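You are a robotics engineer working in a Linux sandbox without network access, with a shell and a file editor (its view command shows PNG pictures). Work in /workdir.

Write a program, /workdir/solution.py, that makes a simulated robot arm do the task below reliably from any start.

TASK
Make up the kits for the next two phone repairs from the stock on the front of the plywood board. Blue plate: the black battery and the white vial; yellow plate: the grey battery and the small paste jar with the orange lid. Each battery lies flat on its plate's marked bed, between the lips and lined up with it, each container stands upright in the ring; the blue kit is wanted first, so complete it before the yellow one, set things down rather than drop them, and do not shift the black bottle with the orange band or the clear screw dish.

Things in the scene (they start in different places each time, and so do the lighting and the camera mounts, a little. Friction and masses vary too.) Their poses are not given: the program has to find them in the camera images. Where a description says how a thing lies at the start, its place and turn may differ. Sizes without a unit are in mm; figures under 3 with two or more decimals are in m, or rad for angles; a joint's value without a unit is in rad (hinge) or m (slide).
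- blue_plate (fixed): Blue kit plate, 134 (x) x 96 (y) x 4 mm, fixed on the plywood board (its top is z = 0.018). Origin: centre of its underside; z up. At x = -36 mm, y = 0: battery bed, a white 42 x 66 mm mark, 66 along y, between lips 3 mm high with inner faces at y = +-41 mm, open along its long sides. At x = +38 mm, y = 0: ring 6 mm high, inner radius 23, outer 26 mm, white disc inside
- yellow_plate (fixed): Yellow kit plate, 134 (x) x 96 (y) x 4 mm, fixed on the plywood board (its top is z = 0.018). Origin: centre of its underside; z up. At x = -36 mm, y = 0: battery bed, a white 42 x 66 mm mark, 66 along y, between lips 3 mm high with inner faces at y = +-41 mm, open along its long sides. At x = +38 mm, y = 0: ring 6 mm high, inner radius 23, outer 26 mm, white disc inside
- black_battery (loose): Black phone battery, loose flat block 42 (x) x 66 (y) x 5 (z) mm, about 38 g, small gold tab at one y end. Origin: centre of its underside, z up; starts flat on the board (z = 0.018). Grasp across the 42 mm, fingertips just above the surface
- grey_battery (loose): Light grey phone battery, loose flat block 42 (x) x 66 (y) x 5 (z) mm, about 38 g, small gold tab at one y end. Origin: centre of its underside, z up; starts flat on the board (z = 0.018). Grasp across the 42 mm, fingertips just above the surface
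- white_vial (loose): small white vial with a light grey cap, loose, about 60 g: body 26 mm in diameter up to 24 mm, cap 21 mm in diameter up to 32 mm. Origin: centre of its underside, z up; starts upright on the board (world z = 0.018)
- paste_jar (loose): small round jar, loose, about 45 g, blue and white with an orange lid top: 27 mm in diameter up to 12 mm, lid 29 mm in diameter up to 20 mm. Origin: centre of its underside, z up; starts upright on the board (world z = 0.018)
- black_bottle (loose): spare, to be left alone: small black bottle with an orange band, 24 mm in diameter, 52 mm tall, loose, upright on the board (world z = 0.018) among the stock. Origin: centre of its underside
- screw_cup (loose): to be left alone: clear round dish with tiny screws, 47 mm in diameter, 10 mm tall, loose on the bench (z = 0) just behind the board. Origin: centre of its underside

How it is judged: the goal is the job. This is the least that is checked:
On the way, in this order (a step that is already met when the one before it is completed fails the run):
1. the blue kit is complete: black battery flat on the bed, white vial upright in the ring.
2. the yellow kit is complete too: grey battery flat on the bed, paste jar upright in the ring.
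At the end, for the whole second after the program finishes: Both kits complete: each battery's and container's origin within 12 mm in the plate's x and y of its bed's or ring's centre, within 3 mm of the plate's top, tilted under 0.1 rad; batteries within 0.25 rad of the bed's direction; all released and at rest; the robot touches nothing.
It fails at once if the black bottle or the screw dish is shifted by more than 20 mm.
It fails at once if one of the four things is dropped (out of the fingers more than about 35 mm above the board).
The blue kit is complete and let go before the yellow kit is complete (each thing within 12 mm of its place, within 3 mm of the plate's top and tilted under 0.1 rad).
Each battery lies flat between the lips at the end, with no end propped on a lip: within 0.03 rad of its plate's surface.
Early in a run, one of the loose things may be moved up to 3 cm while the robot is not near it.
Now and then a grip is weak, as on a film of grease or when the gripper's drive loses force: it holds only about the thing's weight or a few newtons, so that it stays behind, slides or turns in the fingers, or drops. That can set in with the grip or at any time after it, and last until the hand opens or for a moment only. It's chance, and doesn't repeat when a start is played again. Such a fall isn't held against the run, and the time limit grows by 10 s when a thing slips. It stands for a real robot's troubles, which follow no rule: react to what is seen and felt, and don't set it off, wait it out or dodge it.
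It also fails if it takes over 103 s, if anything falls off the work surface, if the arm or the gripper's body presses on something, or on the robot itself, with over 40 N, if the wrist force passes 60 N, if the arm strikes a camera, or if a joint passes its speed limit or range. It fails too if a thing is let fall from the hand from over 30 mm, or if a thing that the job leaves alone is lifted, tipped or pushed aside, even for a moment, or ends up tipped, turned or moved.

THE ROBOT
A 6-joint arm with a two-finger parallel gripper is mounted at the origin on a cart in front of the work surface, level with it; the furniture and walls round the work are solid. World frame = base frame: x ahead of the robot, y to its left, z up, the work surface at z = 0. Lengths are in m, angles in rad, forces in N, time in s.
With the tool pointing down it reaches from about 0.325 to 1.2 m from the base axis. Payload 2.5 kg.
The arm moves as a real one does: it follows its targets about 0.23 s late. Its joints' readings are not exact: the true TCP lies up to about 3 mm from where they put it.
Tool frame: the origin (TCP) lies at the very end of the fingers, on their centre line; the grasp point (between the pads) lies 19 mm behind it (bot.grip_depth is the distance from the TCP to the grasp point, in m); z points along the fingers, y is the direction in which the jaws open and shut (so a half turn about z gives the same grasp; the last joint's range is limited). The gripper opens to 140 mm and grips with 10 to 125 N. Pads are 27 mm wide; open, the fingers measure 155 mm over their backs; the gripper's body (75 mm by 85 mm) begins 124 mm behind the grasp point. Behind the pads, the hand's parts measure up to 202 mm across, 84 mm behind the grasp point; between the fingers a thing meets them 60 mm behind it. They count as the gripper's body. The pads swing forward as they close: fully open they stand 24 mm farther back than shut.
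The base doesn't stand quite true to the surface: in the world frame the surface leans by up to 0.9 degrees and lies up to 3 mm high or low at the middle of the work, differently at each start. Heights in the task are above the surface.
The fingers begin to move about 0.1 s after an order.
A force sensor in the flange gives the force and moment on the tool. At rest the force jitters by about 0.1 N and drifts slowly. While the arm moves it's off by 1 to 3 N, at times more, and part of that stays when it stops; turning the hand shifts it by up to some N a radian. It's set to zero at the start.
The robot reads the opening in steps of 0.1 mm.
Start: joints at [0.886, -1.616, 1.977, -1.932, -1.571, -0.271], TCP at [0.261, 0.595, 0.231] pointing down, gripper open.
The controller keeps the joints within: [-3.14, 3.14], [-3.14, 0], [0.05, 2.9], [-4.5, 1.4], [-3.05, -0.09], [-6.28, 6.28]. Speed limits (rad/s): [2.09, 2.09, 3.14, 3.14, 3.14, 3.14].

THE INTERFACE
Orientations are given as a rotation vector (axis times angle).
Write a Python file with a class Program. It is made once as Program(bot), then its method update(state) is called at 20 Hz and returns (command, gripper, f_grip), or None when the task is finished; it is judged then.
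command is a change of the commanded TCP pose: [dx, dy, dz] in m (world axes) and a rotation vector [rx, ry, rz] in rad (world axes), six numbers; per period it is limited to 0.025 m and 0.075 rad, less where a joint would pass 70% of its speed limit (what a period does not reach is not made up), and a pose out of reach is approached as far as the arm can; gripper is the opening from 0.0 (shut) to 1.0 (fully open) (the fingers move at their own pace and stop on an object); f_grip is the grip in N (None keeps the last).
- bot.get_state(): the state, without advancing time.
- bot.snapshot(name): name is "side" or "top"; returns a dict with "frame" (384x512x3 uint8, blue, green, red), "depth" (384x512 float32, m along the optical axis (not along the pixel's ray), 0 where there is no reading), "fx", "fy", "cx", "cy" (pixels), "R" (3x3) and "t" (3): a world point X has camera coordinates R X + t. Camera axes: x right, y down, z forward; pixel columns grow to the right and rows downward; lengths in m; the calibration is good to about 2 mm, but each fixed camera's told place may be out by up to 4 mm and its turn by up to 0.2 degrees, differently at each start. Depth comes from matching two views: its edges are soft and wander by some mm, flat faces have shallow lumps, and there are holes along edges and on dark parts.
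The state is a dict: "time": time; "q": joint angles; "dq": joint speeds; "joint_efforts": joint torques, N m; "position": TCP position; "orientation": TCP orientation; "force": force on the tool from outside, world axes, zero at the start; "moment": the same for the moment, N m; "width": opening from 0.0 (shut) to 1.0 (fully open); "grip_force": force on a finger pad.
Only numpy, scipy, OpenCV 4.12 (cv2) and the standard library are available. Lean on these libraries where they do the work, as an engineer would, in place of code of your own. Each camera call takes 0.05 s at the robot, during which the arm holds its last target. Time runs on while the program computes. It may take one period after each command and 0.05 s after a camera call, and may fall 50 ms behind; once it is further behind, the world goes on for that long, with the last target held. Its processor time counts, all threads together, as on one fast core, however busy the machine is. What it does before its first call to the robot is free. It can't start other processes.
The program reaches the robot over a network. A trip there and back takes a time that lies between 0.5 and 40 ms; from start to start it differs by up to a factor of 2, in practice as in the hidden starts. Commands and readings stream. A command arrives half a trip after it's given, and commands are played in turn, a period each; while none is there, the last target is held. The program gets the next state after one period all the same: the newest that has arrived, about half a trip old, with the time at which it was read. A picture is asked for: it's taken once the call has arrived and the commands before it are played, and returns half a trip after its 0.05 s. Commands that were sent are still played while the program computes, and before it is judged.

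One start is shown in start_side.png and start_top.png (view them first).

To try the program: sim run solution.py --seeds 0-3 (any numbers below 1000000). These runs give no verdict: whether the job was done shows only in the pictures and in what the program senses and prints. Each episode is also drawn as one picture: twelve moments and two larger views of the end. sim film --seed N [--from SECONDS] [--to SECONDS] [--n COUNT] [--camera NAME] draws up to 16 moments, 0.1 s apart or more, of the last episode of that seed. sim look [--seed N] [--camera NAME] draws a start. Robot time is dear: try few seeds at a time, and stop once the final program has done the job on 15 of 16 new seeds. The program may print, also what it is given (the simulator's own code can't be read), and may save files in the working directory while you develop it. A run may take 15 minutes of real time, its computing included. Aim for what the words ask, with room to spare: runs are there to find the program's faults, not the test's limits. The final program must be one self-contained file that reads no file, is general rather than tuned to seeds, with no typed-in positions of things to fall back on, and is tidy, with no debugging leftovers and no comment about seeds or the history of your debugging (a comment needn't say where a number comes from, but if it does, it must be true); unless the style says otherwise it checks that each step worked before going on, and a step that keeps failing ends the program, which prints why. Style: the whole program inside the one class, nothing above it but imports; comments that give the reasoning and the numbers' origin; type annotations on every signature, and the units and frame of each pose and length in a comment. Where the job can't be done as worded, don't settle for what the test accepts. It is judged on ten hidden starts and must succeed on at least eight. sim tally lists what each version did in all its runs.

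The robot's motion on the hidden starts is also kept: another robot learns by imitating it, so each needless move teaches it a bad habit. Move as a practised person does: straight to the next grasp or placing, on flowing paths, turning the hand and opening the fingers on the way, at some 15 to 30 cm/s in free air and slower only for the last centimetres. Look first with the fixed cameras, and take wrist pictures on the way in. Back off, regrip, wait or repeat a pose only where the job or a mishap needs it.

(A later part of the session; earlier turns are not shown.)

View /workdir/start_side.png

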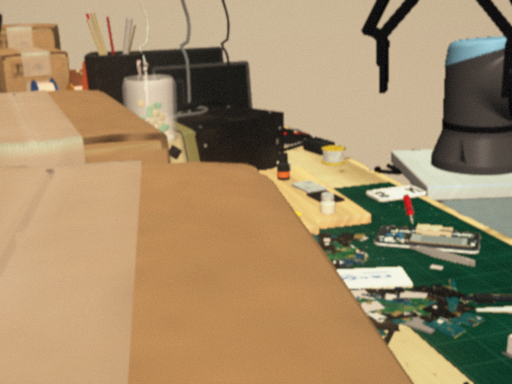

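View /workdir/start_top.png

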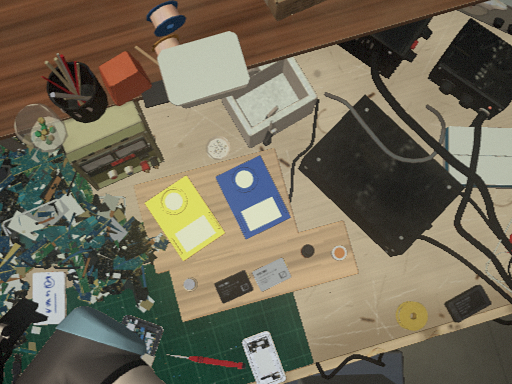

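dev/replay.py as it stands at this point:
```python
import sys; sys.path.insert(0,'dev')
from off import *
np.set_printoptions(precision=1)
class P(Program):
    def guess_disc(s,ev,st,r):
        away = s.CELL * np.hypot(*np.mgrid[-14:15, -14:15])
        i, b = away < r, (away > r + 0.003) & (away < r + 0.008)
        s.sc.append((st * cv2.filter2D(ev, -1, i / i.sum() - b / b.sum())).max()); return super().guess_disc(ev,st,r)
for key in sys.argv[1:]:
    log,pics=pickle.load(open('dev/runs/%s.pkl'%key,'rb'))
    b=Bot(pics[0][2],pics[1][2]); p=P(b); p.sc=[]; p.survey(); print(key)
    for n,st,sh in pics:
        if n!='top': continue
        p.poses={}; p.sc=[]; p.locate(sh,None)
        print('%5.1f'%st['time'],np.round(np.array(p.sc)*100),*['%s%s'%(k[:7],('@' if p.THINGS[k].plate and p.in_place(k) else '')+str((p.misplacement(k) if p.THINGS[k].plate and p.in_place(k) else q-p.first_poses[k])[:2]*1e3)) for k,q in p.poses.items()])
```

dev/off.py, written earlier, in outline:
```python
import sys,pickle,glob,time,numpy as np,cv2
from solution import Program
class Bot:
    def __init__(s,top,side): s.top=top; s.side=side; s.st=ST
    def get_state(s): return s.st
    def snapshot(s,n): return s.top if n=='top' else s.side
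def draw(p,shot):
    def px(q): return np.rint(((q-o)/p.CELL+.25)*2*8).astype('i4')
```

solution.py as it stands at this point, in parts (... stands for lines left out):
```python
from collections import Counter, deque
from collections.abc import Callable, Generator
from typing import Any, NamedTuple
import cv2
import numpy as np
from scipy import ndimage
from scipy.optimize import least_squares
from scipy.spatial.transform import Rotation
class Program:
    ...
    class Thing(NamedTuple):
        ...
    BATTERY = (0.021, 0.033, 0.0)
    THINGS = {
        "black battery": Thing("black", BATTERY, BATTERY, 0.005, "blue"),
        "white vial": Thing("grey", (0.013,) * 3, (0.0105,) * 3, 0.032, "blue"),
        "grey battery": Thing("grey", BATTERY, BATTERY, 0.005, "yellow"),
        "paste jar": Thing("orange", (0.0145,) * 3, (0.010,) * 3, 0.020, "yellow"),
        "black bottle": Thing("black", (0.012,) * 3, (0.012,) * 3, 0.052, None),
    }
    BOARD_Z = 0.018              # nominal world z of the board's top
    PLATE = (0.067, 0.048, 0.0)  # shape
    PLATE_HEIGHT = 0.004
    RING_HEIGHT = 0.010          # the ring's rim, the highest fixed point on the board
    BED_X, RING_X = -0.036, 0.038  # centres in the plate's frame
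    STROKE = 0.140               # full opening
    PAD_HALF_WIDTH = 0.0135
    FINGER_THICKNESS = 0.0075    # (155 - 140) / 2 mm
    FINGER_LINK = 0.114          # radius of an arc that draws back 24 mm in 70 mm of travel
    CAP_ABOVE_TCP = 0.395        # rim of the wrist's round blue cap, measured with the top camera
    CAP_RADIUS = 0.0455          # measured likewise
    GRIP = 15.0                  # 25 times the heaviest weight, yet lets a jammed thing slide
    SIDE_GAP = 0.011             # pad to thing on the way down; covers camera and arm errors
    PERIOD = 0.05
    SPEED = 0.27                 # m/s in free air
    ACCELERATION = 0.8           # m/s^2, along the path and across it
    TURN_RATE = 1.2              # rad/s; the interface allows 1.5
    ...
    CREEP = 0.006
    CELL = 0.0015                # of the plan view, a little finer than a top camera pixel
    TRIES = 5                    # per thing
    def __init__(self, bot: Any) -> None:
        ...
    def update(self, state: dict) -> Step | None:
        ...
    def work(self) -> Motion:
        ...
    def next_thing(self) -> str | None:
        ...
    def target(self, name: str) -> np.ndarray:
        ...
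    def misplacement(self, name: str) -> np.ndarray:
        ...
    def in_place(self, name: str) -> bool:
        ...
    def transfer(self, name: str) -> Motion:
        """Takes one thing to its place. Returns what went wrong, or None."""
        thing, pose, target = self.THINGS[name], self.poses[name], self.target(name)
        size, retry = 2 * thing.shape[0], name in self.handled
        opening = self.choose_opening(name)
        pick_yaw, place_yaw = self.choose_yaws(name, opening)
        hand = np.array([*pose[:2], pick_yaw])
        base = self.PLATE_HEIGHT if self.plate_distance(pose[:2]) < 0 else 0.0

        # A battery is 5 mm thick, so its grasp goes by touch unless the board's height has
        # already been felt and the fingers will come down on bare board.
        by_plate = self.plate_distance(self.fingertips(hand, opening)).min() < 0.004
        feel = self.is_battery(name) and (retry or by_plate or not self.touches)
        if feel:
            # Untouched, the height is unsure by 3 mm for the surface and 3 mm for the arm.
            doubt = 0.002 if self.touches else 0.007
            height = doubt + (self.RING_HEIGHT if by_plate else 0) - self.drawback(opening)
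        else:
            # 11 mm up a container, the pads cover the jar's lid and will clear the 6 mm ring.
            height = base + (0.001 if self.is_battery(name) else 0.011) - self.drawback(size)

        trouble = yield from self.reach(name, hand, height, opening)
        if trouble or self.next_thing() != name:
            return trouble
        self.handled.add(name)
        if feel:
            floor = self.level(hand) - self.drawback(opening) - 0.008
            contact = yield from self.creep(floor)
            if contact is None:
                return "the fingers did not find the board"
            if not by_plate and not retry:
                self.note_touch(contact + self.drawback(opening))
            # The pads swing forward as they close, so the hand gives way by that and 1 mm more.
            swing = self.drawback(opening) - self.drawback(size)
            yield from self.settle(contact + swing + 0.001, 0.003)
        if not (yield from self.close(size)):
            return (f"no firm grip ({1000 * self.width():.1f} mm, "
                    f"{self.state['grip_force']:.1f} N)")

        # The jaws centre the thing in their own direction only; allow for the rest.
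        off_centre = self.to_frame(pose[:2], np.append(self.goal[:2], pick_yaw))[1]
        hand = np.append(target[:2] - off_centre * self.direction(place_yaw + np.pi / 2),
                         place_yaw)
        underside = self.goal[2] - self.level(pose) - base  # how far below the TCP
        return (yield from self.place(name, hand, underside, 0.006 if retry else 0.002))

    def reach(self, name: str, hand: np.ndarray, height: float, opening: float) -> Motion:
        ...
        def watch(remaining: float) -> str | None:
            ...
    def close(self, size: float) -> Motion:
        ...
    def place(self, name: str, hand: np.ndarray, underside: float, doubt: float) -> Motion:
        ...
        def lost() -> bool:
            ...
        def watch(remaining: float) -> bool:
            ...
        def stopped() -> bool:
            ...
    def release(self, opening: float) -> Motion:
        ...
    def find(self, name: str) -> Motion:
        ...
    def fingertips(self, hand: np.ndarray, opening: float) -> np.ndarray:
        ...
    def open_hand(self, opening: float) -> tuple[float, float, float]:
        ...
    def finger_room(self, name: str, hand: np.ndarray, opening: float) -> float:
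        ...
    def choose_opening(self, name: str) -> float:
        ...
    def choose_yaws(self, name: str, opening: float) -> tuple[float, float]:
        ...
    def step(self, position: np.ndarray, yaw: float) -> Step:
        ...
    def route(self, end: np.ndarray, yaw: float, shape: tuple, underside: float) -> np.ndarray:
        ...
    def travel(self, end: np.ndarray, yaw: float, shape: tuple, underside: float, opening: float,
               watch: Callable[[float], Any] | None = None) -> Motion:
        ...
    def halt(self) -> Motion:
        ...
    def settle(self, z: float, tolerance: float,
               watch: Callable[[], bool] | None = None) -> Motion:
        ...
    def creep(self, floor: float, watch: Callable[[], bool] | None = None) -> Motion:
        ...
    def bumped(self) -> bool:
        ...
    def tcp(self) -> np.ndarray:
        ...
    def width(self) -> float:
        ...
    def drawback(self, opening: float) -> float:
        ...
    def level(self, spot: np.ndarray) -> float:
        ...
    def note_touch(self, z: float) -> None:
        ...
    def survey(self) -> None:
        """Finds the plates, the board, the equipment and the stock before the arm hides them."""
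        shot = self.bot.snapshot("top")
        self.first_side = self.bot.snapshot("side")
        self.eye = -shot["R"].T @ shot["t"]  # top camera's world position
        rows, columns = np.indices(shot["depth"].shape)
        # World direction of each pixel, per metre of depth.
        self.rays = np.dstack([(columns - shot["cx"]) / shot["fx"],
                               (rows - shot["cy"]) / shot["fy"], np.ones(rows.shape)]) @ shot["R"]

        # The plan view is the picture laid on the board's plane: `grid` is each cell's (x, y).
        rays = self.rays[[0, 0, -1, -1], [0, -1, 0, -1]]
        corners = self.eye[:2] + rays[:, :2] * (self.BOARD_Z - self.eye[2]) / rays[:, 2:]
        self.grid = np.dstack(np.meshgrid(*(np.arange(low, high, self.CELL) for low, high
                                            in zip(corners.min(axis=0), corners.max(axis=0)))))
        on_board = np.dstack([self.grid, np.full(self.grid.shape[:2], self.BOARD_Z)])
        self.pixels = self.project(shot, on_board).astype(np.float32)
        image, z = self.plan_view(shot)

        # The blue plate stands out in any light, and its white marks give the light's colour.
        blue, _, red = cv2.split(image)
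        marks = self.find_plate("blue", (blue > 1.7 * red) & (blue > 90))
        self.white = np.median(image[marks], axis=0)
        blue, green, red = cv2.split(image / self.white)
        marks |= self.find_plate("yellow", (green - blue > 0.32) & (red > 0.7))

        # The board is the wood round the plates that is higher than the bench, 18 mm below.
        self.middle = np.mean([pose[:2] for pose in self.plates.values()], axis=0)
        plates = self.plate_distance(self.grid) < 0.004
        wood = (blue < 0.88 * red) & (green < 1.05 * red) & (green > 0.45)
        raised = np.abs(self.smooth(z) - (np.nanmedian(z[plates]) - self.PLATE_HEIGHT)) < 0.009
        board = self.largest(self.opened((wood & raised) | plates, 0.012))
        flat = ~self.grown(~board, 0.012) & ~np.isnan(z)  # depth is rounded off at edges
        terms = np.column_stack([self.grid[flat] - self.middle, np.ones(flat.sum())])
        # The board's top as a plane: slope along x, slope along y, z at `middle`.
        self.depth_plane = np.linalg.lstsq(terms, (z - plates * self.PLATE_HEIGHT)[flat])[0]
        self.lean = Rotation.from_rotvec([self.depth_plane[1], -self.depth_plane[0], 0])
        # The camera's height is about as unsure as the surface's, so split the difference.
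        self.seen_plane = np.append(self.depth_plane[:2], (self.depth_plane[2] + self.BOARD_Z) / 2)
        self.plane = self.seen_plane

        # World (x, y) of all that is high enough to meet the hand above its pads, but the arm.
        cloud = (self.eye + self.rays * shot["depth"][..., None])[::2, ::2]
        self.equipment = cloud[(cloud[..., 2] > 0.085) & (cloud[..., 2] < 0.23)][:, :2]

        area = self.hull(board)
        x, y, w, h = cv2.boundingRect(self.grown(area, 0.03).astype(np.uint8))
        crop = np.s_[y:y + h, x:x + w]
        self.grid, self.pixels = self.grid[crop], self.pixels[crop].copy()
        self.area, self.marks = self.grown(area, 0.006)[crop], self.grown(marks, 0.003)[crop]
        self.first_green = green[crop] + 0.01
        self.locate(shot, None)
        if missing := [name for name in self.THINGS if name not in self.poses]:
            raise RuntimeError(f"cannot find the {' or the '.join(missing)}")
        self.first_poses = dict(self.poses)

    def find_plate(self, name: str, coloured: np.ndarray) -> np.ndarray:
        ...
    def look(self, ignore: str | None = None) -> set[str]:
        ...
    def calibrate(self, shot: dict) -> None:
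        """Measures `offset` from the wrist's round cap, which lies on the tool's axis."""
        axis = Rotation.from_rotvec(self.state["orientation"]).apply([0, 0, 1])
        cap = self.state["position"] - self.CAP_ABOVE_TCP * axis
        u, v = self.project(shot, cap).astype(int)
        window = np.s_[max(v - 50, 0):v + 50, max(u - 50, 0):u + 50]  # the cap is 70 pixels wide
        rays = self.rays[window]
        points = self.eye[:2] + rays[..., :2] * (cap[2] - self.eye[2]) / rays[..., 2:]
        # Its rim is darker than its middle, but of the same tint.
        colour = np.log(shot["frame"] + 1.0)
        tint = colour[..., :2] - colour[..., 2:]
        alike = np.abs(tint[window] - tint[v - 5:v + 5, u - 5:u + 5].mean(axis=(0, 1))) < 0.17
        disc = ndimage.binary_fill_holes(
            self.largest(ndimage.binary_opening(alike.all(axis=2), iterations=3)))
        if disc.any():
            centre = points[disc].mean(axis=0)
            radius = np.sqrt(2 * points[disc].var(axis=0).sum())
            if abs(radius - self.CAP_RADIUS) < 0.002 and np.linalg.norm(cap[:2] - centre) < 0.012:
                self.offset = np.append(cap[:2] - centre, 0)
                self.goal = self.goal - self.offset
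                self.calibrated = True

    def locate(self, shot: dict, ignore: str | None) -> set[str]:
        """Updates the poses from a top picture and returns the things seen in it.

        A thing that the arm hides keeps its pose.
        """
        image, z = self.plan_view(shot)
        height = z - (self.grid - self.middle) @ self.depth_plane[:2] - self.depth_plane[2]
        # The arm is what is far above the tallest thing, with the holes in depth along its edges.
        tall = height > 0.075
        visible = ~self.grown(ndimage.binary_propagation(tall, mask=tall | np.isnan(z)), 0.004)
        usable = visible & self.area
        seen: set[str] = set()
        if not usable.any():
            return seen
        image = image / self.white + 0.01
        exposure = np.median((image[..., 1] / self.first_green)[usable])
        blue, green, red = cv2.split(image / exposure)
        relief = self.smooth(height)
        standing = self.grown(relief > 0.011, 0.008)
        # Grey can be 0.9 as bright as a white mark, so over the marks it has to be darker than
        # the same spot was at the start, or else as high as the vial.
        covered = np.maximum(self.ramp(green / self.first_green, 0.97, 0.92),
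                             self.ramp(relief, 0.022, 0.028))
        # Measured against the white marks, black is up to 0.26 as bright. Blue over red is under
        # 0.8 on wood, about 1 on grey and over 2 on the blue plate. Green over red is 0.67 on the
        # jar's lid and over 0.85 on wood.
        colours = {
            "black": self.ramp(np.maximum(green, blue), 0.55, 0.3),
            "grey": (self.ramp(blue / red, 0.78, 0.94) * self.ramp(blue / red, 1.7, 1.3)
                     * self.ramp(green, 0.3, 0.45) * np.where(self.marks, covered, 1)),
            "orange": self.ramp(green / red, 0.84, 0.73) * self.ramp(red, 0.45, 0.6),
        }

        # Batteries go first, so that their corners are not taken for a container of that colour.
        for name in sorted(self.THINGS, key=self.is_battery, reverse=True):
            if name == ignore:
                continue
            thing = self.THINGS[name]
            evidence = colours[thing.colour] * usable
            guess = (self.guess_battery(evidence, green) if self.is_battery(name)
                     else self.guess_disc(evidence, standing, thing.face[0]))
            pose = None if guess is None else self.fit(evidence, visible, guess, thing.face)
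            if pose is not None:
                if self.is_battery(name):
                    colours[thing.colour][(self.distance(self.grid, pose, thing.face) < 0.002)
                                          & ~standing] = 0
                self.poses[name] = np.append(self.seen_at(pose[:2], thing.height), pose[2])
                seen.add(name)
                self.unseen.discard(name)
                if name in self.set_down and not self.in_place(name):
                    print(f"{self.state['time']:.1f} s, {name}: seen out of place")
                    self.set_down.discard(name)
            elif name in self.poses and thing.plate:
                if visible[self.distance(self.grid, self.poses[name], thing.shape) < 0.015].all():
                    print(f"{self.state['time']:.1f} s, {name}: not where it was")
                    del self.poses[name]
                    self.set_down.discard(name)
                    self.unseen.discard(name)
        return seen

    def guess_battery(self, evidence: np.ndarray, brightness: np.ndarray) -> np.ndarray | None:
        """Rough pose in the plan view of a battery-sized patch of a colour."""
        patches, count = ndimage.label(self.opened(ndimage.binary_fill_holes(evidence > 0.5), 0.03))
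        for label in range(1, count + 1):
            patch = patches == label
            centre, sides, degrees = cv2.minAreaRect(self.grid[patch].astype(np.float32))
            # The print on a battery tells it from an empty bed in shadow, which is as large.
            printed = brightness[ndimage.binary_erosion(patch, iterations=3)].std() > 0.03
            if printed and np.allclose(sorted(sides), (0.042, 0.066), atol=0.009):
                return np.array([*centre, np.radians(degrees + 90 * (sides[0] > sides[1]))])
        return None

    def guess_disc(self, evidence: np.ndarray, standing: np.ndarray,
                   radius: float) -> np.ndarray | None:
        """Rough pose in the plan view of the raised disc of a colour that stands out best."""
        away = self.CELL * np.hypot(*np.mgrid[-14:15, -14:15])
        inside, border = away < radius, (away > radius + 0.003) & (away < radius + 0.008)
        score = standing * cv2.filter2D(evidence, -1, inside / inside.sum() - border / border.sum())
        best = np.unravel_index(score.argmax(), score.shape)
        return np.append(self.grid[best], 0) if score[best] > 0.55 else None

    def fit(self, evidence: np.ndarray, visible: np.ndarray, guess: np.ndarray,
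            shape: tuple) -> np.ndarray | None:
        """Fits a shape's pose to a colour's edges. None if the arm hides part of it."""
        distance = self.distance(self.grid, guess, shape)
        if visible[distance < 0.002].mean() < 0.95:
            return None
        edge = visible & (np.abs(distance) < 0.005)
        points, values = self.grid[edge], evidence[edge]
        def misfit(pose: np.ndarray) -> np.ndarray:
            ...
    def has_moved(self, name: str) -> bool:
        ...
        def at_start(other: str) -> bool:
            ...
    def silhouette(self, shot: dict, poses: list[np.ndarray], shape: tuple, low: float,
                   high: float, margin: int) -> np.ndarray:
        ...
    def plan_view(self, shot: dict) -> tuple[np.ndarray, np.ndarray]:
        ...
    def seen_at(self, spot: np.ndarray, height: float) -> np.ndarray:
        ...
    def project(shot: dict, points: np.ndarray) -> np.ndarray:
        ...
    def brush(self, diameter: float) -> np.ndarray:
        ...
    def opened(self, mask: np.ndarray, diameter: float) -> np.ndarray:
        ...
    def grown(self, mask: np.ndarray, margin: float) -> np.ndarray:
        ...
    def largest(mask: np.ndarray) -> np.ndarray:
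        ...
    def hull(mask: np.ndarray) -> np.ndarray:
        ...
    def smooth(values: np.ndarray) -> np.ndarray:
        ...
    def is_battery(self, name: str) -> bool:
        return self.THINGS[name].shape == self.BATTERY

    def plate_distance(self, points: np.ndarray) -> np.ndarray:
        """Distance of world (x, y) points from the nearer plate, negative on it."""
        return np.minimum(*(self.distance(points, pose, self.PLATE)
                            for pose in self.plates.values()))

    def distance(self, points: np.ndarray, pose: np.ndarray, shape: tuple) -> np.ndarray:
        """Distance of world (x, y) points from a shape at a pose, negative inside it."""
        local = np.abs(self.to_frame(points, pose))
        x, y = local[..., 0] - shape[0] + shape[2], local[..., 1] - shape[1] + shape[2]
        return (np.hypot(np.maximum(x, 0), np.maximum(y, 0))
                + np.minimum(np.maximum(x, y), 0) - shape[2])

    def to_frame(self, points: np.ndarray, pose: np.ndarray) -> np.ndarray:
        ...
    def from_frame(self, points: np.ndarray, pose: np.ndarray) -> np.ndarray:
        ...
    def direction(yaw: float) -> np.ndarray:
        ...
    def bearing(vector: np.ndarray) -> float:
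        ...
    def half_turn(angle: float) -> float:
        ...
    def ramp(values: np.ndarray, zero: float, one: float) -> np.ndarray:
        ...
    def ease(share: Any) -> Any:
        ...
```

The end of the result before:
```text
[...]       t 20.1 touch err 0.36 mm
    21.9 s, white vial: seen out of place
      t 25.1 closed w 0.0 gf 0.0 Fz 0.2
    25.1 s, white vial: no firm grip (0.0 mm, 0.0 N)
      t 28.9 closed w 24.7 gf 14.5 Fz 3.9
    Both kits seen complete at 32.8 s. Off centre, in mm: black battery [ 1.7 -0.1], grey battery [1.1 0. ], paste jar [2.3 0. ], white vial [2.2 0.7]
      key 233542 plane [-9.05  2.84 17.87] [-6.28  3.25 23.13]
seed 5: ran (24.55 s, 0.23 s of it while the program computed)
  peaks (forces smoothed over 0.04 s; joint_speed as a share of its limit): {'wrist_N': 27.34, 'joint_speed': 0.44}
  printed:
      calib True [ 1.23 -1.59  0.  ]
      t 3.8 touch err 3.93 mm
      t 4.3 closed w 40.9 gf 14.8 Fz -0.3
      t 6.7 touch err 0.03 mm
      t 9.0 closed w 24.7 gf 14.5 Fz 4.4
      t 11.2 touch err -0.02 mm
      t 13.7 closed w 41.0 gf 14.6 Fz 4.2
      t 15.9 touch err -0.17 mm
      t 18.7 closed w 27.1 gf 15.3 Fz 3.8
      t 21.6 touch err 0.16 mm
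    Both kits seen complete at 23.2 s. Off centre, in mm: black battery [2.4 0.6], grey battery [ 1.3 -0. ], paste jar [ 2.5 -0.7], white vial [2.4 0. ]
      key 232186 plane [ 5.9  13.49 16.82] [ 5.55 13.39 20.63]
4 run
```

```bash
cd /workdir; python3 dev/replay.py 239519 232685 233542 232186; cat > dev/v10.py <<'E'
import sys; sys.path.insert(0,'dev')
from off import *
class P(Program):
    def guess_disc(s,ev,st,r):
        s.ev.append((ev,st)); return super().guess_disc(ev,st,r)
    def fit(s,e,v,g,sh):
        s.vis=v; return super().fit(e,v,g,sh)
ims=[]
for a in sys.argv[1:]:
    key,t,k=a.split(':'); t=float(t)
    log,pics=pickle.load(open('dev/runs/%s.pkl'%key,'rb'))
    b=Bot(pics[0][2],pics[1][2]); p=P(b); p.ev=[]; p.survey()
    sh=min([x for x in pics if x[0]=='top'],key=lambda x:abs(x[1]['time']-t))[2]
    p.ev=[];p.poses={}; p.locate(sh,None); ev,st=p.ev[int(k)]
    im=np.dstack([st*120,ev*255,~p.vis*150]).astype('u1')
    im=cv2.resize(im,None,fx=2,fy=2).transpose(1,0,2)[::-1,::-1]
    out=np.zeros((520,680,3),'u1'); h,w=min(520,im.shape[0]),min(680,im.shape[1]); out[:h,:w]=im[:h,:w]
    ims+= [draw(p,sh),out]
sheet(ims,'dev/z.png',4,.75)
E
python3 dev/v10.py 239519:25.9:0 232685:24.3:0 233542:21.9:0 227166:13.5:2 236107:8.9:0 232685:15.3:0
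```

View /workdir/dev/z.png

```text
239519
  0.0 [99. 90. 98.] black b[0. 0.] grey ba[0. 0.] white v[0. 0.] paste j[0. 0.] black b[0. 0.]
  2.8 [99. 90. 98.] black b[0. 0.] grey ba[-26.1 -12.6] white v[-0.1 -0. ] paste j[ 0. -0.] black b[ 0. -0.]
  4.1 [99. 90. 28.] grey ba[-26.2 -12.3] white v[-0.  -0.1] paste j[-0.  0.]
 10.6 [56.  4. 98.] black b@[4.1 1. ] black b[-0. -0.]
 15.5 [84. 90. 98.] black b@[4.1 1. ] white v@[ 0.7 -0.7] paste j[-0. -0.] black b[ 0. -0.]
 17.6 [85. 90. 98.] black b@[4.1 1. ] grey ba[-23.3 -11.2] white v@[ 0.7 -0.7] paste j[-0. -0.] black b[ 0. -0.]
 18.9 [84. 90. 98.] black b@[4.1 1. ] white v@[ 0.7 -0.7] paste j[0. 0.] black b[ 0. -0.]
 25.9 [98.  4. 98.] black b@[4.1 1. ] grey ba@[3.2 0.5] white v[ 41.5 204.1] black b[ 0. -0.]
 28.2 [64.  4. 20.] black b@[4.1 1. ] white v@[ 1.3 -0.1]
 31.4 [84. 90. 26.] black b@[4.1 1. ] grey ba@[3.3 0.5] white v@[ 0.7 -0.7] paste j[0. 0.]
 33.1 [74.  4. 98.] grey ba@[3.1 0.5] white v[ 31.4 236.3] black b[ 0. -0.]
 38.0 [82.  4. 98.] black b@[4.1 1. ] grey ba@[3.2 0.5] white v@[1.1 1.5] black b[ 0. -0.]
 43.2 [71. 89. 88.] black b@[4.1 1. ] white v@[ 0.8 -0.5] paste j@[4.5 1.4] black b[ 142.9 -117.7]
232685
  0.0 [99. 96. 99.] black b[0. 0.] grey ba[0. 0.] white v[0. 0.] paste j[0. 0.] black b[0. 0.]
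  2.3 [99.  4. 99.] grey ba[-0.  0.] white v[0. 0.] black b[-0. -0.]
  9.4 [13. 94. 99.] black b@[0.9 0.1] grey ba[0. 0.] paste j[ 0.  -0.1] black b[-0. -0.]
 15.0 [73. 95. 18.] black b@[0.9 0.1] white v@[-0.6 -0.8] paste j[-0. -0.]
 19.5 [75.  8. 99.] black b@[0.9 0.1] grey ba@[0.7 0.2] white v@[-0.5 -0.7] black b[-0. -0.]
 24.3 [70. 91. 46.] black b@[0.9 0.1] paste j@[1.8 0.4]
 25.4 [75. 95. 99.] black b@[0.9 0.1] grey ba@[0.7 0.2] white v@[-0.5 -0.7] paste j@[1.7 0.3] black b[-0. -0.]
 27.4 [27. 90. 22.] paste j@[1.7 0.4]
 31.8 [71. 92. 99.] grey ba@[0.6 0.2] white v@[-0.6 -0.8] paste j@[1.7 0.4] black b[-0. -0.]
233542
  0.0 [ 98.  92. 100.] black b[0. 0.] grey ba[0. 0.] white v[0. 0.] paste j[0. 0.] black b[0. 0.]
  2.4 [ 98.   2. 100.] grey ba[ 0. -0.] white v[ 0. -0.] black b[-0. -0.]
  7.7 [56. 92. 68.] black b@[ 1.7 -0.1] paste j[ 0. -0.] black b[ 58.1 155.2]
 12.8 [ 74.  92. 100.] black b@[ 1.7 -0.1] white v@[ 2.4 -1.1] paste j[0. 0.] black b[-0. -0.]
 17.2 [ 74.   2. 100.] black b@[ 1.7 -0.1] white v@[ 2.1 -1.3] black b[-0.  0.]
 21.8 [ 89.  93. 100.] black b@[ 1.7 -0.1] grey ba@[1.1 0. ] white v[ 33.3 241.6] paste j@[ 2.2 -0. ] black b[ 0. -0.]
 23.3 [ 74.   2. 100.] black b@[ 1.7 -0.1] white v@[ 2.1 -1.4] black b[-0. -0.]
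 26.5 [ 74.  92. 100.] black b@[ 1.7 -0.1] grey ba@[1.1 0.1] white v@[ 2.4 -1.2] paste j@[2.3 0. ] black b[-0. -0.]
 28.3 [30. 92. 25.] grey ba@[1.1 0. ] paste j@[2.3 0. ]
 32.7 [ 76.  92. 100.] grey ba@[1.1 0. ] white v@[2.2 0.7] paste j@[2.3 0. ] black b[-0.  -0.3]
232186
  0.0 [99. 92. 99.] black b[0. 0.] grey ba[0. 0.] white v[0. 0.] paste j[0. 0.] black b[0. 0.]
  2.7 [98. 92. 16.] white v[ 18.9 -13.8] paste j[-0. -0.]
  8.3 [46. 92. 99.] paste j[0. 0.] black b[-0.  0.]
 13.1 [75. 92. 99.] black b@[2.3 0.4] white v@[ 2.4 -0. ] paste j[0. 0.] black b[-0.  0.]
 18.0 [75.  3. 99.] black b@[2.4 0.6] grey ba@[ 1.3 -0. ] white v@[2.4 0. ] black b[-0. -0.]
 23.1 [74. 93. 69.] black b@[2.4 0.6] white v@[2.4 0. ] paste j@[ 2.5 -0.7] black b[ 18.5 206.4]
```

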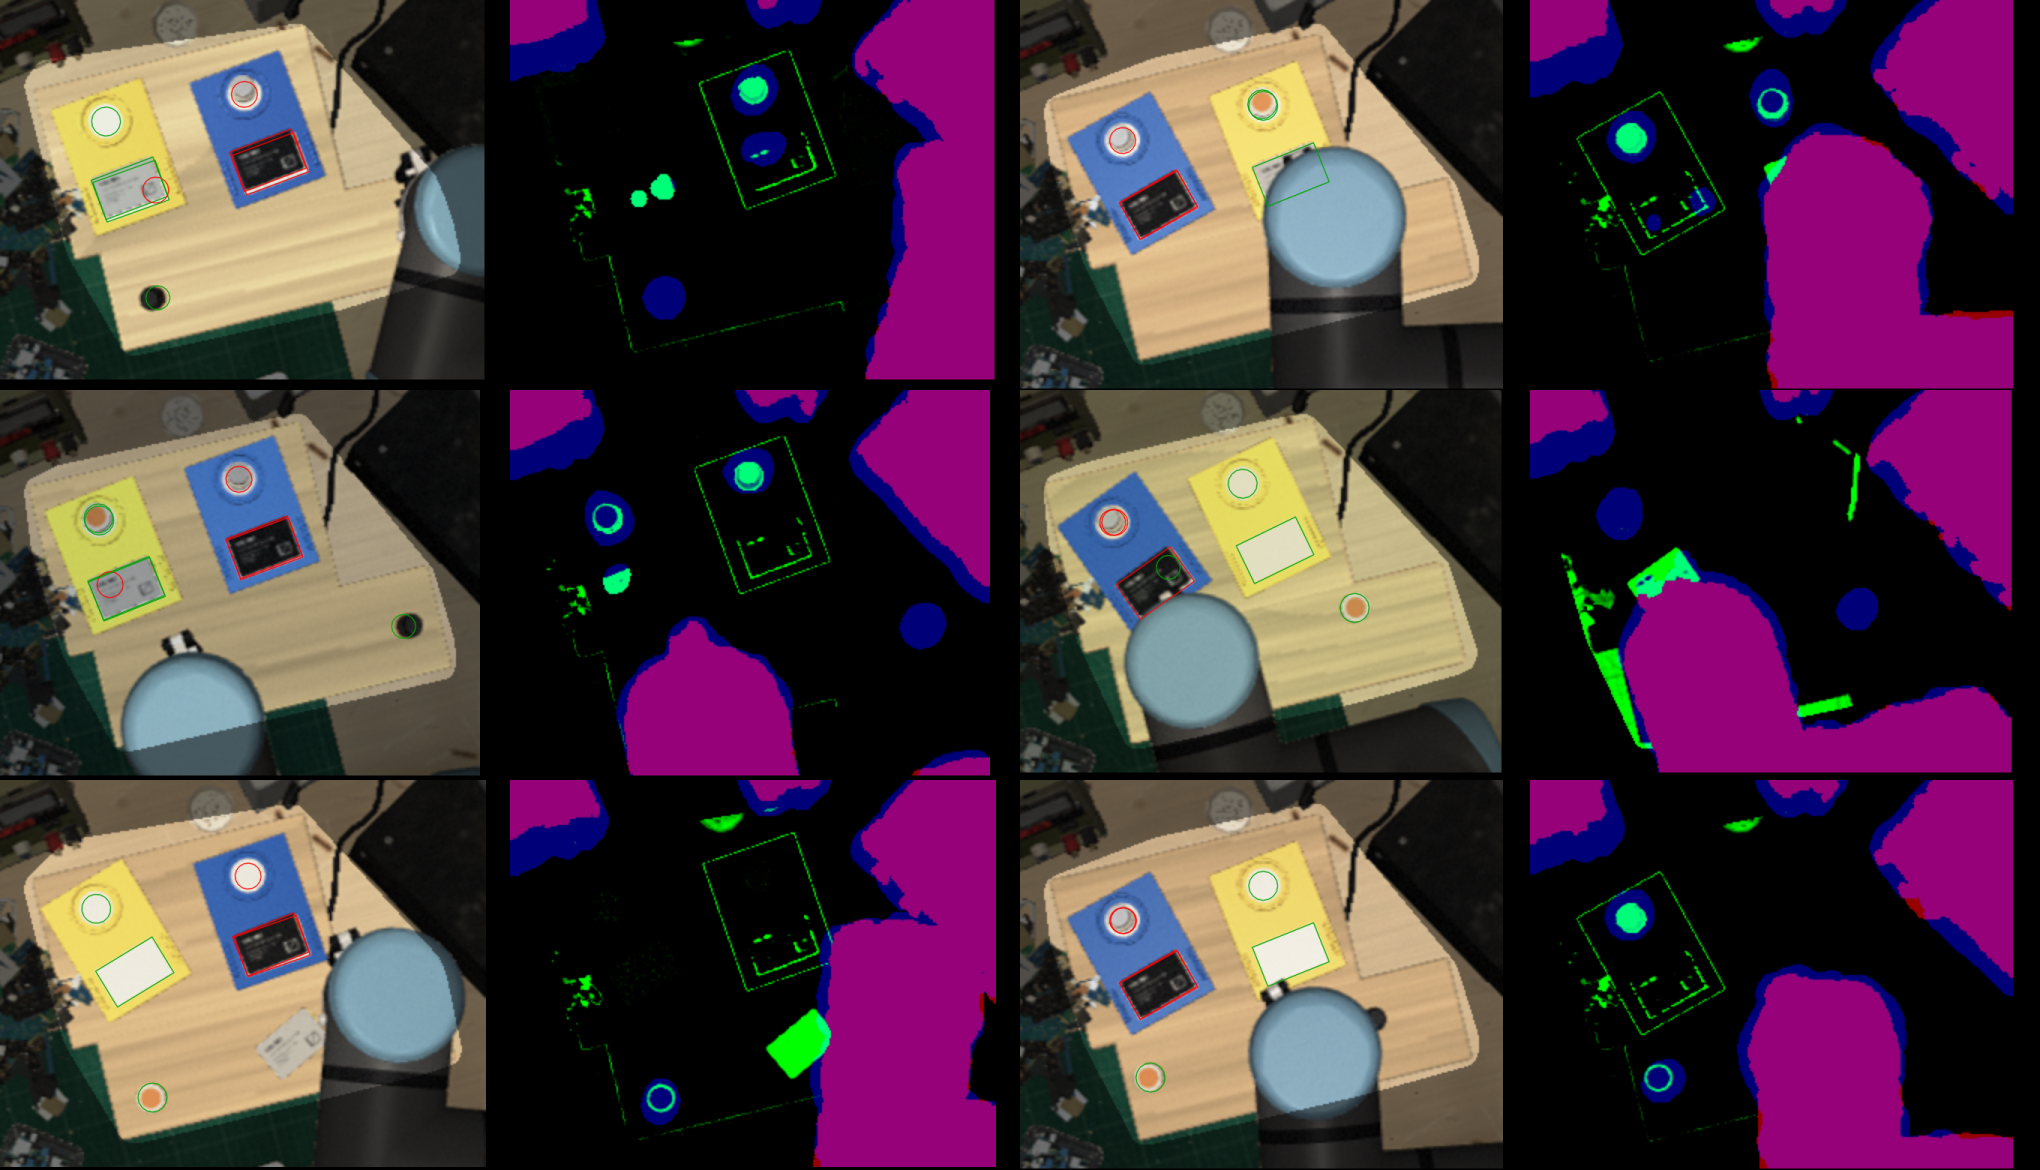

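```bash
cd /workdir; python3 - <<'E'
s=open('solution.py').read()
def rep(a,b):
    global s
    assert s.count(a)==1,(a,s.count(a)); s=s.replace(a,b)
a=s.index("    def locate(self"); b=s.index("    def guess_battery")
s=s[:a]+'''    def locate(self, shot: dict, ignore: str | None) -> set[str]:
        """Updates the poses from a top picture and returns the things seen in it.

        A thing that the arm hides keeps its pose.
        """
        colours, relief, visible = self.classify(shot)
        seen = set()
        # Batteries go first, so that their corners are not taken for a container of that colour.
        for name in sorted(self.THINGS, key=self.is_battery, reverse=True):
            thing, last = self.THINGS[name], self.poses.get(name)
            evidence = colours[thing.colour]
            if name == ignore:
                guess = None
            elif self.is_battery(name):
                guess = self.guess_battery(evidence, colours["brightness"])
            else:
                # Depth rounds small things off and is some mm out of place.
                likely = self.grown(relief > thing.height / 2, 0.008)
                if last is not None:  # it is moved by 30 mm at most
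                    likely &= np.linalg.norm(self.grid - last[:2], axis=2) < 0.045
                guess = self.guess_disc(evidence, likely, thing.face[0])
            pose = None if guess is None else self.fit(evidence, visible, guess, thing.face)
            if pose is not None:
                top = thing.height + self.support(pose)
                self.sighted(name, np.append(self.seen_at(pose[:2], top), pose[2]))
                seen.add(name)
            elif (last is not None and thing.plate and name != ignore
                  and visible[self.distance(self.grid, last, thing.shape) < 0.015].all()):
                print(f"{self.state['time']:.1f} s, {name}: not where it was")
                del self.poses[name]
                self.set_down.discard(name)
                self.unseen.discard(name)
            if self.is_battery(name) and name in self.poses:
                evidence[(self.distance(self.grid, self.poses[name], thing.face) < 0.002)
                         & ~self.grown(relief > 0.016, 0.005)] = 0
        return seen

    def sighted(self, name: str, pose: np.ndarray) -> None:
        """Records where a thing is seen, and judges it if it has been set down."""
        self.poses[name] = pose
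        if name in self.unseen and self.is_battery(name):
            # The jaws centred the battery, so its error across the bed is what `offset` lacks.
            error = self.misplacement(name)[0]
            if abs(error) < 0.012:
                self.shift_offset(-error * self.direction(self.target(name)[2]))
        self.unseen.discard(name)
        if name in self.set_down and not self.in_place(name):
            print(f"{self.state['time']:.1f} s, {name}: seen out of place")
            self.set_down.discard(name)

    def classify(self, shot: dict) -> tuple[dict[str, np.ndarray], np.ndarray, np.ndarray]:
        """Plan views of a top picture.

        They are: how far each cell is of each colour (0 to 1), and its brightness; its height
        above the board or plate; whether the arm leaves it visible.
        """
        image, z = self.plan_view(shot)
        height = z - self.bare_z
        # The arm is what is far above the tallest thing, with the holes in depth along its edges.
        tall = height > 0.075
        visible = ~self.grown(ndimage.binary_propagation(tall, mask=tall | np.isnan(z)), 0.004)
        relief = self.smooth(np.where(self.grown(~visible, 0.005), np.nan, height))
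        usable = visible & self.area
        # The camera's exposure changes as the arm comes into view.
        image = image / self.white + 0.01
        exposure = np.median((image[..., 1] / self.first_green)[usable]) if usable.any() else 1
        blue, green, red = cv2.split(image / exposure)
        # Grey can be 0.9 as bright as a white mark, so over the marks it has to be darker than
        # the same spot was at the start, or else as high as the vial.
        covered = np.maximum(self.ramp(green / self.first_green, 0.97, 0.92),
                             self.ramp(relief, 0.020, 0.026))
        # Measured against the white marks, black is up to 0.26 as bright. Blue over red is under
        # 0.8 on wood, about 1 on grey and over 2 on the blue plate. Green over red is 0.67 on the
        # jar's lid and over 0.85 on wood.
        colours = {
            "black": self.ramp(np.maximum(green, blue), 0.55, 0.3) * usable,
            "grey": (self.ramp(blue / red, 0.78, 0.94) * self.ramp(blue / red, 1.7, 1.3) * usable
                     * self.ramp(green, 0.3, 0.45) * np.where(self.marks, covered, 1)),
            "orange": self.ramp(green / red, 0.84, 0.73) * self.ramp(red, 0.45, 0.6) * usable,
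            "brightness": green,
        }
        return colours, relief, visible

'''+s[b:]
rep('''    def guess_disc(self, evidence: np.ndarray, standing: np.ndarray,
                   radius: float) -> np.ndarray | None:
        """Rough pose in the plan view of the raised disc of a colour that stands out best."""''','''    def guess_disc(self, evidence: np.ndarray, likely: np.ndarray,
                   radius: float) -> np.ndarray | None:
        """Rough pose in the plan view of the best disc of a colour among the likely cells."""''')
rep("score = standing * cv2","score = likely * cv2")
rep('''                self.offset = np.append(cap[:2] - centre, 0)
                self.goal = self.goal - self.offset
                self.calibrated = True
''','''                self.shift_offset(cap[:2] - centre - self.offset[:2])
                self.calibrated = True

    def shift_offset(self, change: np.ndarray) -> None:
        """Adds a world (x, y) change to `offset`. The arm stays put, so its goal is renamed."""
        self.offset = self.offset + np.append(change, 0)
        self.goal = self.goal - np.append(change, 0)
''')
rep('''        base = self.PLATE_HEIGHT if self.plate_distance(pose[:2]) < 0 else 0.0
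''','''        base = self.support(pose)
''')
rep('''    def distance(self, points''','''    def support(self, pose: np.ndarray) -> float:
        """Height of what a thing at a pose stands on."""
        return self.PLATE_HEIGHT * (self.plate_distance(pose[:2]) < 0)

    def distance(self, points''')
rep('''        self.depth_plane = np.linalg.lstsq(terms, (z - plates * self.PLATE_HEIGHT)[flat])[0]
        self.lean = Rotation.from_rotvec([self.depth_plane[1], -self.depth_plane[0], 0])
        # The camera's height is about as unsure as the surface's, so split the difference.
        self.seen_plane = np.append(self.depth_plane[:2], (self.depth_plane[2] + self.BOARD_Z) / 2)
        self.plane = self.seen_plane
''','''        plane = np.linalg.lstsq(terms, (z - plates * self.PLATE_HEIGHT)[flat])[0]
        bare_z = (self.grid - self.middle) @ plane[:2] + plane[2] + plates * self.PLATE_HEIGHT
        self.lean = Rotation.from_rotvec([plane[1], -plane[0], 0])
        # Depth gives good slopes, but the nominal level is surer than the one it gives.
        self.plane = self.seen_plane = np.append(plane[:2], self.BOARD_Z)
''')
rep('''        self.first_green = green[crop] + 0.01
''','''        self.first_green, self.bare_z = green[crop] + 0.01, bare_z[crop]
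''')
open('solution.py','w').write(s)
E
python3 dev/replay.py 236107 227166 239519 232685 233542 232186 | cut -c1-150
cat > dev/exp1.py <<'E'
import numpy as np
ns={}; exec(open('/workdir/dev/wrap.py').read(),ns); W=ns['Program']
class Program(W):
    def work(s):
        s.survey()
        p=s.poses['black battery']; spot=p[:2]+[-.0,0]; 
        spot=(s.target('black battery')[:2]+s.target('grey battery')[:2])/2+[-.02,0]
        for i,op in enumerate((.064,.042,.026,.004,.064)):
            s.opening=op
            if i==0: yield from s.travel(np.r_[spot,.026],.4,s.open_hand(op),0,op)
            yield from s.settle(.026 if i==0 else c+.005,.001)
            for _ in range(6): yield s.step(s.goal,s.yaw)
            c=yield from s.creep(.008); print('open',s.width()*1e3,'contact',c*1e3,'F',s.forces[-1],'model',s.drawback(op)*1e3)
            yield from s.settle(c+.005,.001)
        # lay the vial on its side by pushing its top
        v=s.poses['white vial']; d=s.direction(.3)
        s.opening=0.
        yield from s.travel(np.r_[v[:2]+.03*d,c+.004+.028],.3,s.open_hand(0),0,0.)
        yield from s.settle(s.goal[2],.001)
        for _ in range(10): yield s.step(s.goal-np.r_[.004*d,0],s.yaw)
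        for _ in range(8): yield s.step(s.goal,s.yaw)
        del s.poses['white vial']
        yield from s.find('white vial'); print(s.poses['white vial'])
E
sim run dev/exp1.py --seeds 4
```

```text
236107
  0.0 [ 99.  95. 100.] black b[0. 0.] grey ba[0. 0.] white v[0. 0.] paste j[0. 0.] black b[0. 0.]
  2.3 [ 99.   5. 100.] grey ba[0. 0.] white v[ 0.  -0.1] black b[0. 0.]
  7.7 [ 99.  95. 100.] black b@[1.8 0.8] grey ba[ 0. -0.] white v[ 9.4 13. ] paste j[-0.  0.] black b[0. 0.]
  8.9 [14. 93. 24.] black b@[1.8 0.8] paste j[-0.  0.]
 13.9 [ 81.  94. 100.] white v@[-1.  -0.2] paste j[ 0. -0.] black b[0. 0.]
 15.2 [ 82.  95. 100.] black b@[1.8 0.8] white v@[-1.  -0.2] paste j[-0.  0.] black b[0. 0.]
 16.1 [ 82.  95. 100.] black b@[1.8 0.8] grey ba[0. 0.] white v@[-1.  -0.2] paste j[0. 0.] black b[0. 0.]
 17.4 [ 82.  95. 100.] black b@[1.8 0.8] grey ba[0. 0.] white v@[-1.  -0.2] paste j[-0.  0.] black b[-0.  0.]
227166
  0.0 [96. 85. 99.] black b[0. 0.] grey ba[0. 0.] white v[0. 0.] paste j[0. 0.] black b[0. 0.]
  2.6 [96. 85. 99.] white v[-0.  0.] black b[0. 0.]
  8.4 [20. 84. 99.] black b@[ 1.5 -0.1] grey ba[-0. -0.] paste j[-0. -0.] black b[ 0. -0.]
 13.5 [75. 85.  5.] white v@[-1.6 -1.9] paste j[-0. -0.]
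 17.4 [74.  0. 99.] black b@[ 1.5 -0.1] grey ba@[0.9 0.3] white v@[-1.6 -1.9] black b[0. 0.]
 22.0 [76. 85. 99.] black b@[ 1.5 -0.1] grey ba@[0.9 0.3] white v@[-1.6 -1.9] paste j@[1.6 0.1] black b[0. 0.]
239519
  0.0 [99. 90. 98.] black b[0. 0.] grey ba[0. 0.] white v[0. 0.] paste j[0. 0.] black b[0. 0.]
  2.8 [99. 90. 98.] black b[0. 0.] grey ba[-26.1 -12.6] white v[-0.1 -0. ] paste j[ 0. -0.] black b[ 0. -0.]
  4.1 [99. 90. 20.] grey ba[-26.2 -12.3] white v[-0.  -0.1] paste j[-0.  0.]
 10.6 [ 1.  4. 98.] black b@[3.8 1.1] black b[-0. -0.]
 15.5 [84. 90. 98.] black b@[3.8 1.1] white v@[ 0.2 -0.6] paste j[-0. -0.] black b[ 0. -0.]
 17.6 [85. 90. 98.] black b@[3.8 1.1] grey ba[-23.3 -11.2] white v@[ 0.1 -0.6] paste j[-0. -0.] black b[ 0. -0.]
 18.9 [84. 90. 98.] black b@[3.8 1.1] white v@[ 0.1 -0.6] paste j[0. 0.] black b[ 0. -0.]
 25.9 [83.  4. 98.] black b@[3.8 1.1] grey ba@[2.8 0.1] white v@[ 0.2 -0.6] black b[ 0. -0.]
 28.2 [64.  4. 20.] black b@[3.8 1.1] white v@[0.8 0.3]
 31.4 [85. 90. 20.] black b@[3.8 1.1] grey ba@[2.9 0.1] white v@[ 0.2 -0.6] paste j[0. 0.]
 33.1 [ 0.  4. 98.] grey ba@[2.7 0.1] black b[ 0. -0.]
 38.0 [82.  4. 98.] black b@[3.8 1.1] grey ba@[2.8 0.1] white v@[0.5 1.6] black b[ 0. -0.]
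 43.2 [71. 89. 20.] black b@[3.8 1.1] white v@[ 0.1 -0.5] paste j@[3.9 1. ]
232685
  0.0 [99. 96. 99.] black b[0. 0.] grey ba[0. 0.] white v[0. 0.] paste j[0. 0.] black b[0. 0.]
  2.3 [99.  4. 99.] grey ba[-0.  0.] white v[0. 0.] black b[-0. -0.]
  9.4 [13. 94. 99.] black b@[ 0.5 -0.1] grey ba[0. 0.] paste j[ 0.  -0.1] black b[-0. -0.]
 15.0 [73. 95. 18.] black b@[ 0.5 -0.1] white v@[-1.2 -1. ] paste j[-0. -0.]
 19.5 [75.  5. 99.] black b@[ 0.5 -0.1] grey ba@[0.4 0.3] white v@[-1.2 -0.9] black b[-0. -0.]
 24.3 [68. 91. 18.] black b@[ 0.5 -0.1] white v@[-1.2 -1. ] paste j@[1.2 0.5]
 25.4 [75. 95. 99.] black b@[ 0.5 -0.1] grey ba@[0.4 0.3] white v@[-1.2 -0.9] paste j@[1.2 0.4] black b[-0. -0.]
 27.4 [27. 90. 18.] paste j@[1.2 0.5]
 31.8 [71. 92. 99.] grey ba@[0.3 0.3] white v@[-1.2 -1. ] paste j@[1.2 0.5] black b[-0. -0.]
233542
  0.0 [ 98.  92. 100.] black b[0. 0.] grey ba[0. 0.] white v[0. 0.] paste j[0. 0.] black b[0. 0.]
  2.4 [ 98.   2. 100.] grey ba[ 0. -0.] white v[ 0. -0.] black b[-0. -0.]
  7.7 [14. 92.  5.] black b@[1.4 0. ] paste j[ 0. -0.]
 12.8 [ 74.  92. 100.] black b@[1.4 0. ] white v@[ 1.9 -0.9] paste j[0. 0.] black b[-0. -0.]
 17.2 [ 74.   2. 100.] black b@[1.4 0. ] white v@[ 1.6 -1.2] black b[-0.  0.]
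 21.8 [ 74.  93. 100.] black b@[1.4 0. ] grey ba@[ 0.8 -0.3] white v@[ 1.7 -1.3] paste j@[ 1.7 -0.3] black b[ 0. -0.]
 23.3 [ 74.   1. 100.] black b@[1.4 0. ] white v@[ 1.6 -1.3] black b[-0. -0.]
 26.5 [ 74.  92. 100.] black b@[1.4 0. ] grey ba@[ 0.8 -0.3] white v@[ 1.9 -1. ] paste j@[ 1.7 -0.3] black b[-0. -0.]
 28.3 [30. 92.  5.] grey ba@[ 0.8 -0.3] paste j@[ 1.7 -0.3]
 32.7 [ 76.  92. 100.] grey ba@[ 0.8 -0.3] white v@[1.7 0.8] paste j@[ 1.7 -0.3] black b[-0.  -0.3]
232186
  0.0 [99. 92. 99.] black b[0. 0.] grey ba[0. 0.] white v[0. 0.] paste j[0. 0.] black b[0. 0.]
  2.7 [98. 92.  2.] white v[ 18.9 -13.8] paste j[-0. -0.]
  8.3 [16. 92. 99.] paste j[0. 0.] black b[-0.  0.]
 13.1 [75. 92. 99.] black b@[1.9 0.2] white v@[ 1.8 -0.3] paste j[0. 0.] black b[-0.  0.]
 18.0 [75.  3. 99.] black b@[2.  0.3] grey ba@[1. 0.] white v@[ 1.8 -0.3] black b[-0. -0.]
 23.1 [74. 93.  0.] black b@[2.  0.3] white v@[ 1.7 -0.3] paste j@[ 1.9 -0.7]
seed 4: ran (16.68 s, 0.17 s of it while the program computed)
  peaks (forces smoothed over 0.04 s; joint_speed as a share of its limit): {'wrist_N': 12.83, 'joint_speed': 0.39}
  printed:
    open 63.95399999999999 contact 22.490013328919424 F 8.423470594083925 model 4.583365067280562
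    open 42.024 contact 24.99819695987059 F 4.2517518388606295 model 1.9509036181014072
    open 26.009999999999998 contact 25.967794065557268 F 3.1579669391102216 model 0.7436535994560789
    open 3.9779999999999998 contact 26.123101269863916 F 7.688327475489121 model 0.017545209799949002
    open 63.95399999999999 contact 22.516000337123526 F 8.21984958755707 model 4.583365067280562
    [ 0.4   0.13 -0.  ]
      key 233542 plane [-9.05  2.84 18.  ] [-9.05  2.84 18.  ]
seed 4 drawn, picture: /workdir/pics/film_22_4.png
1 run
```

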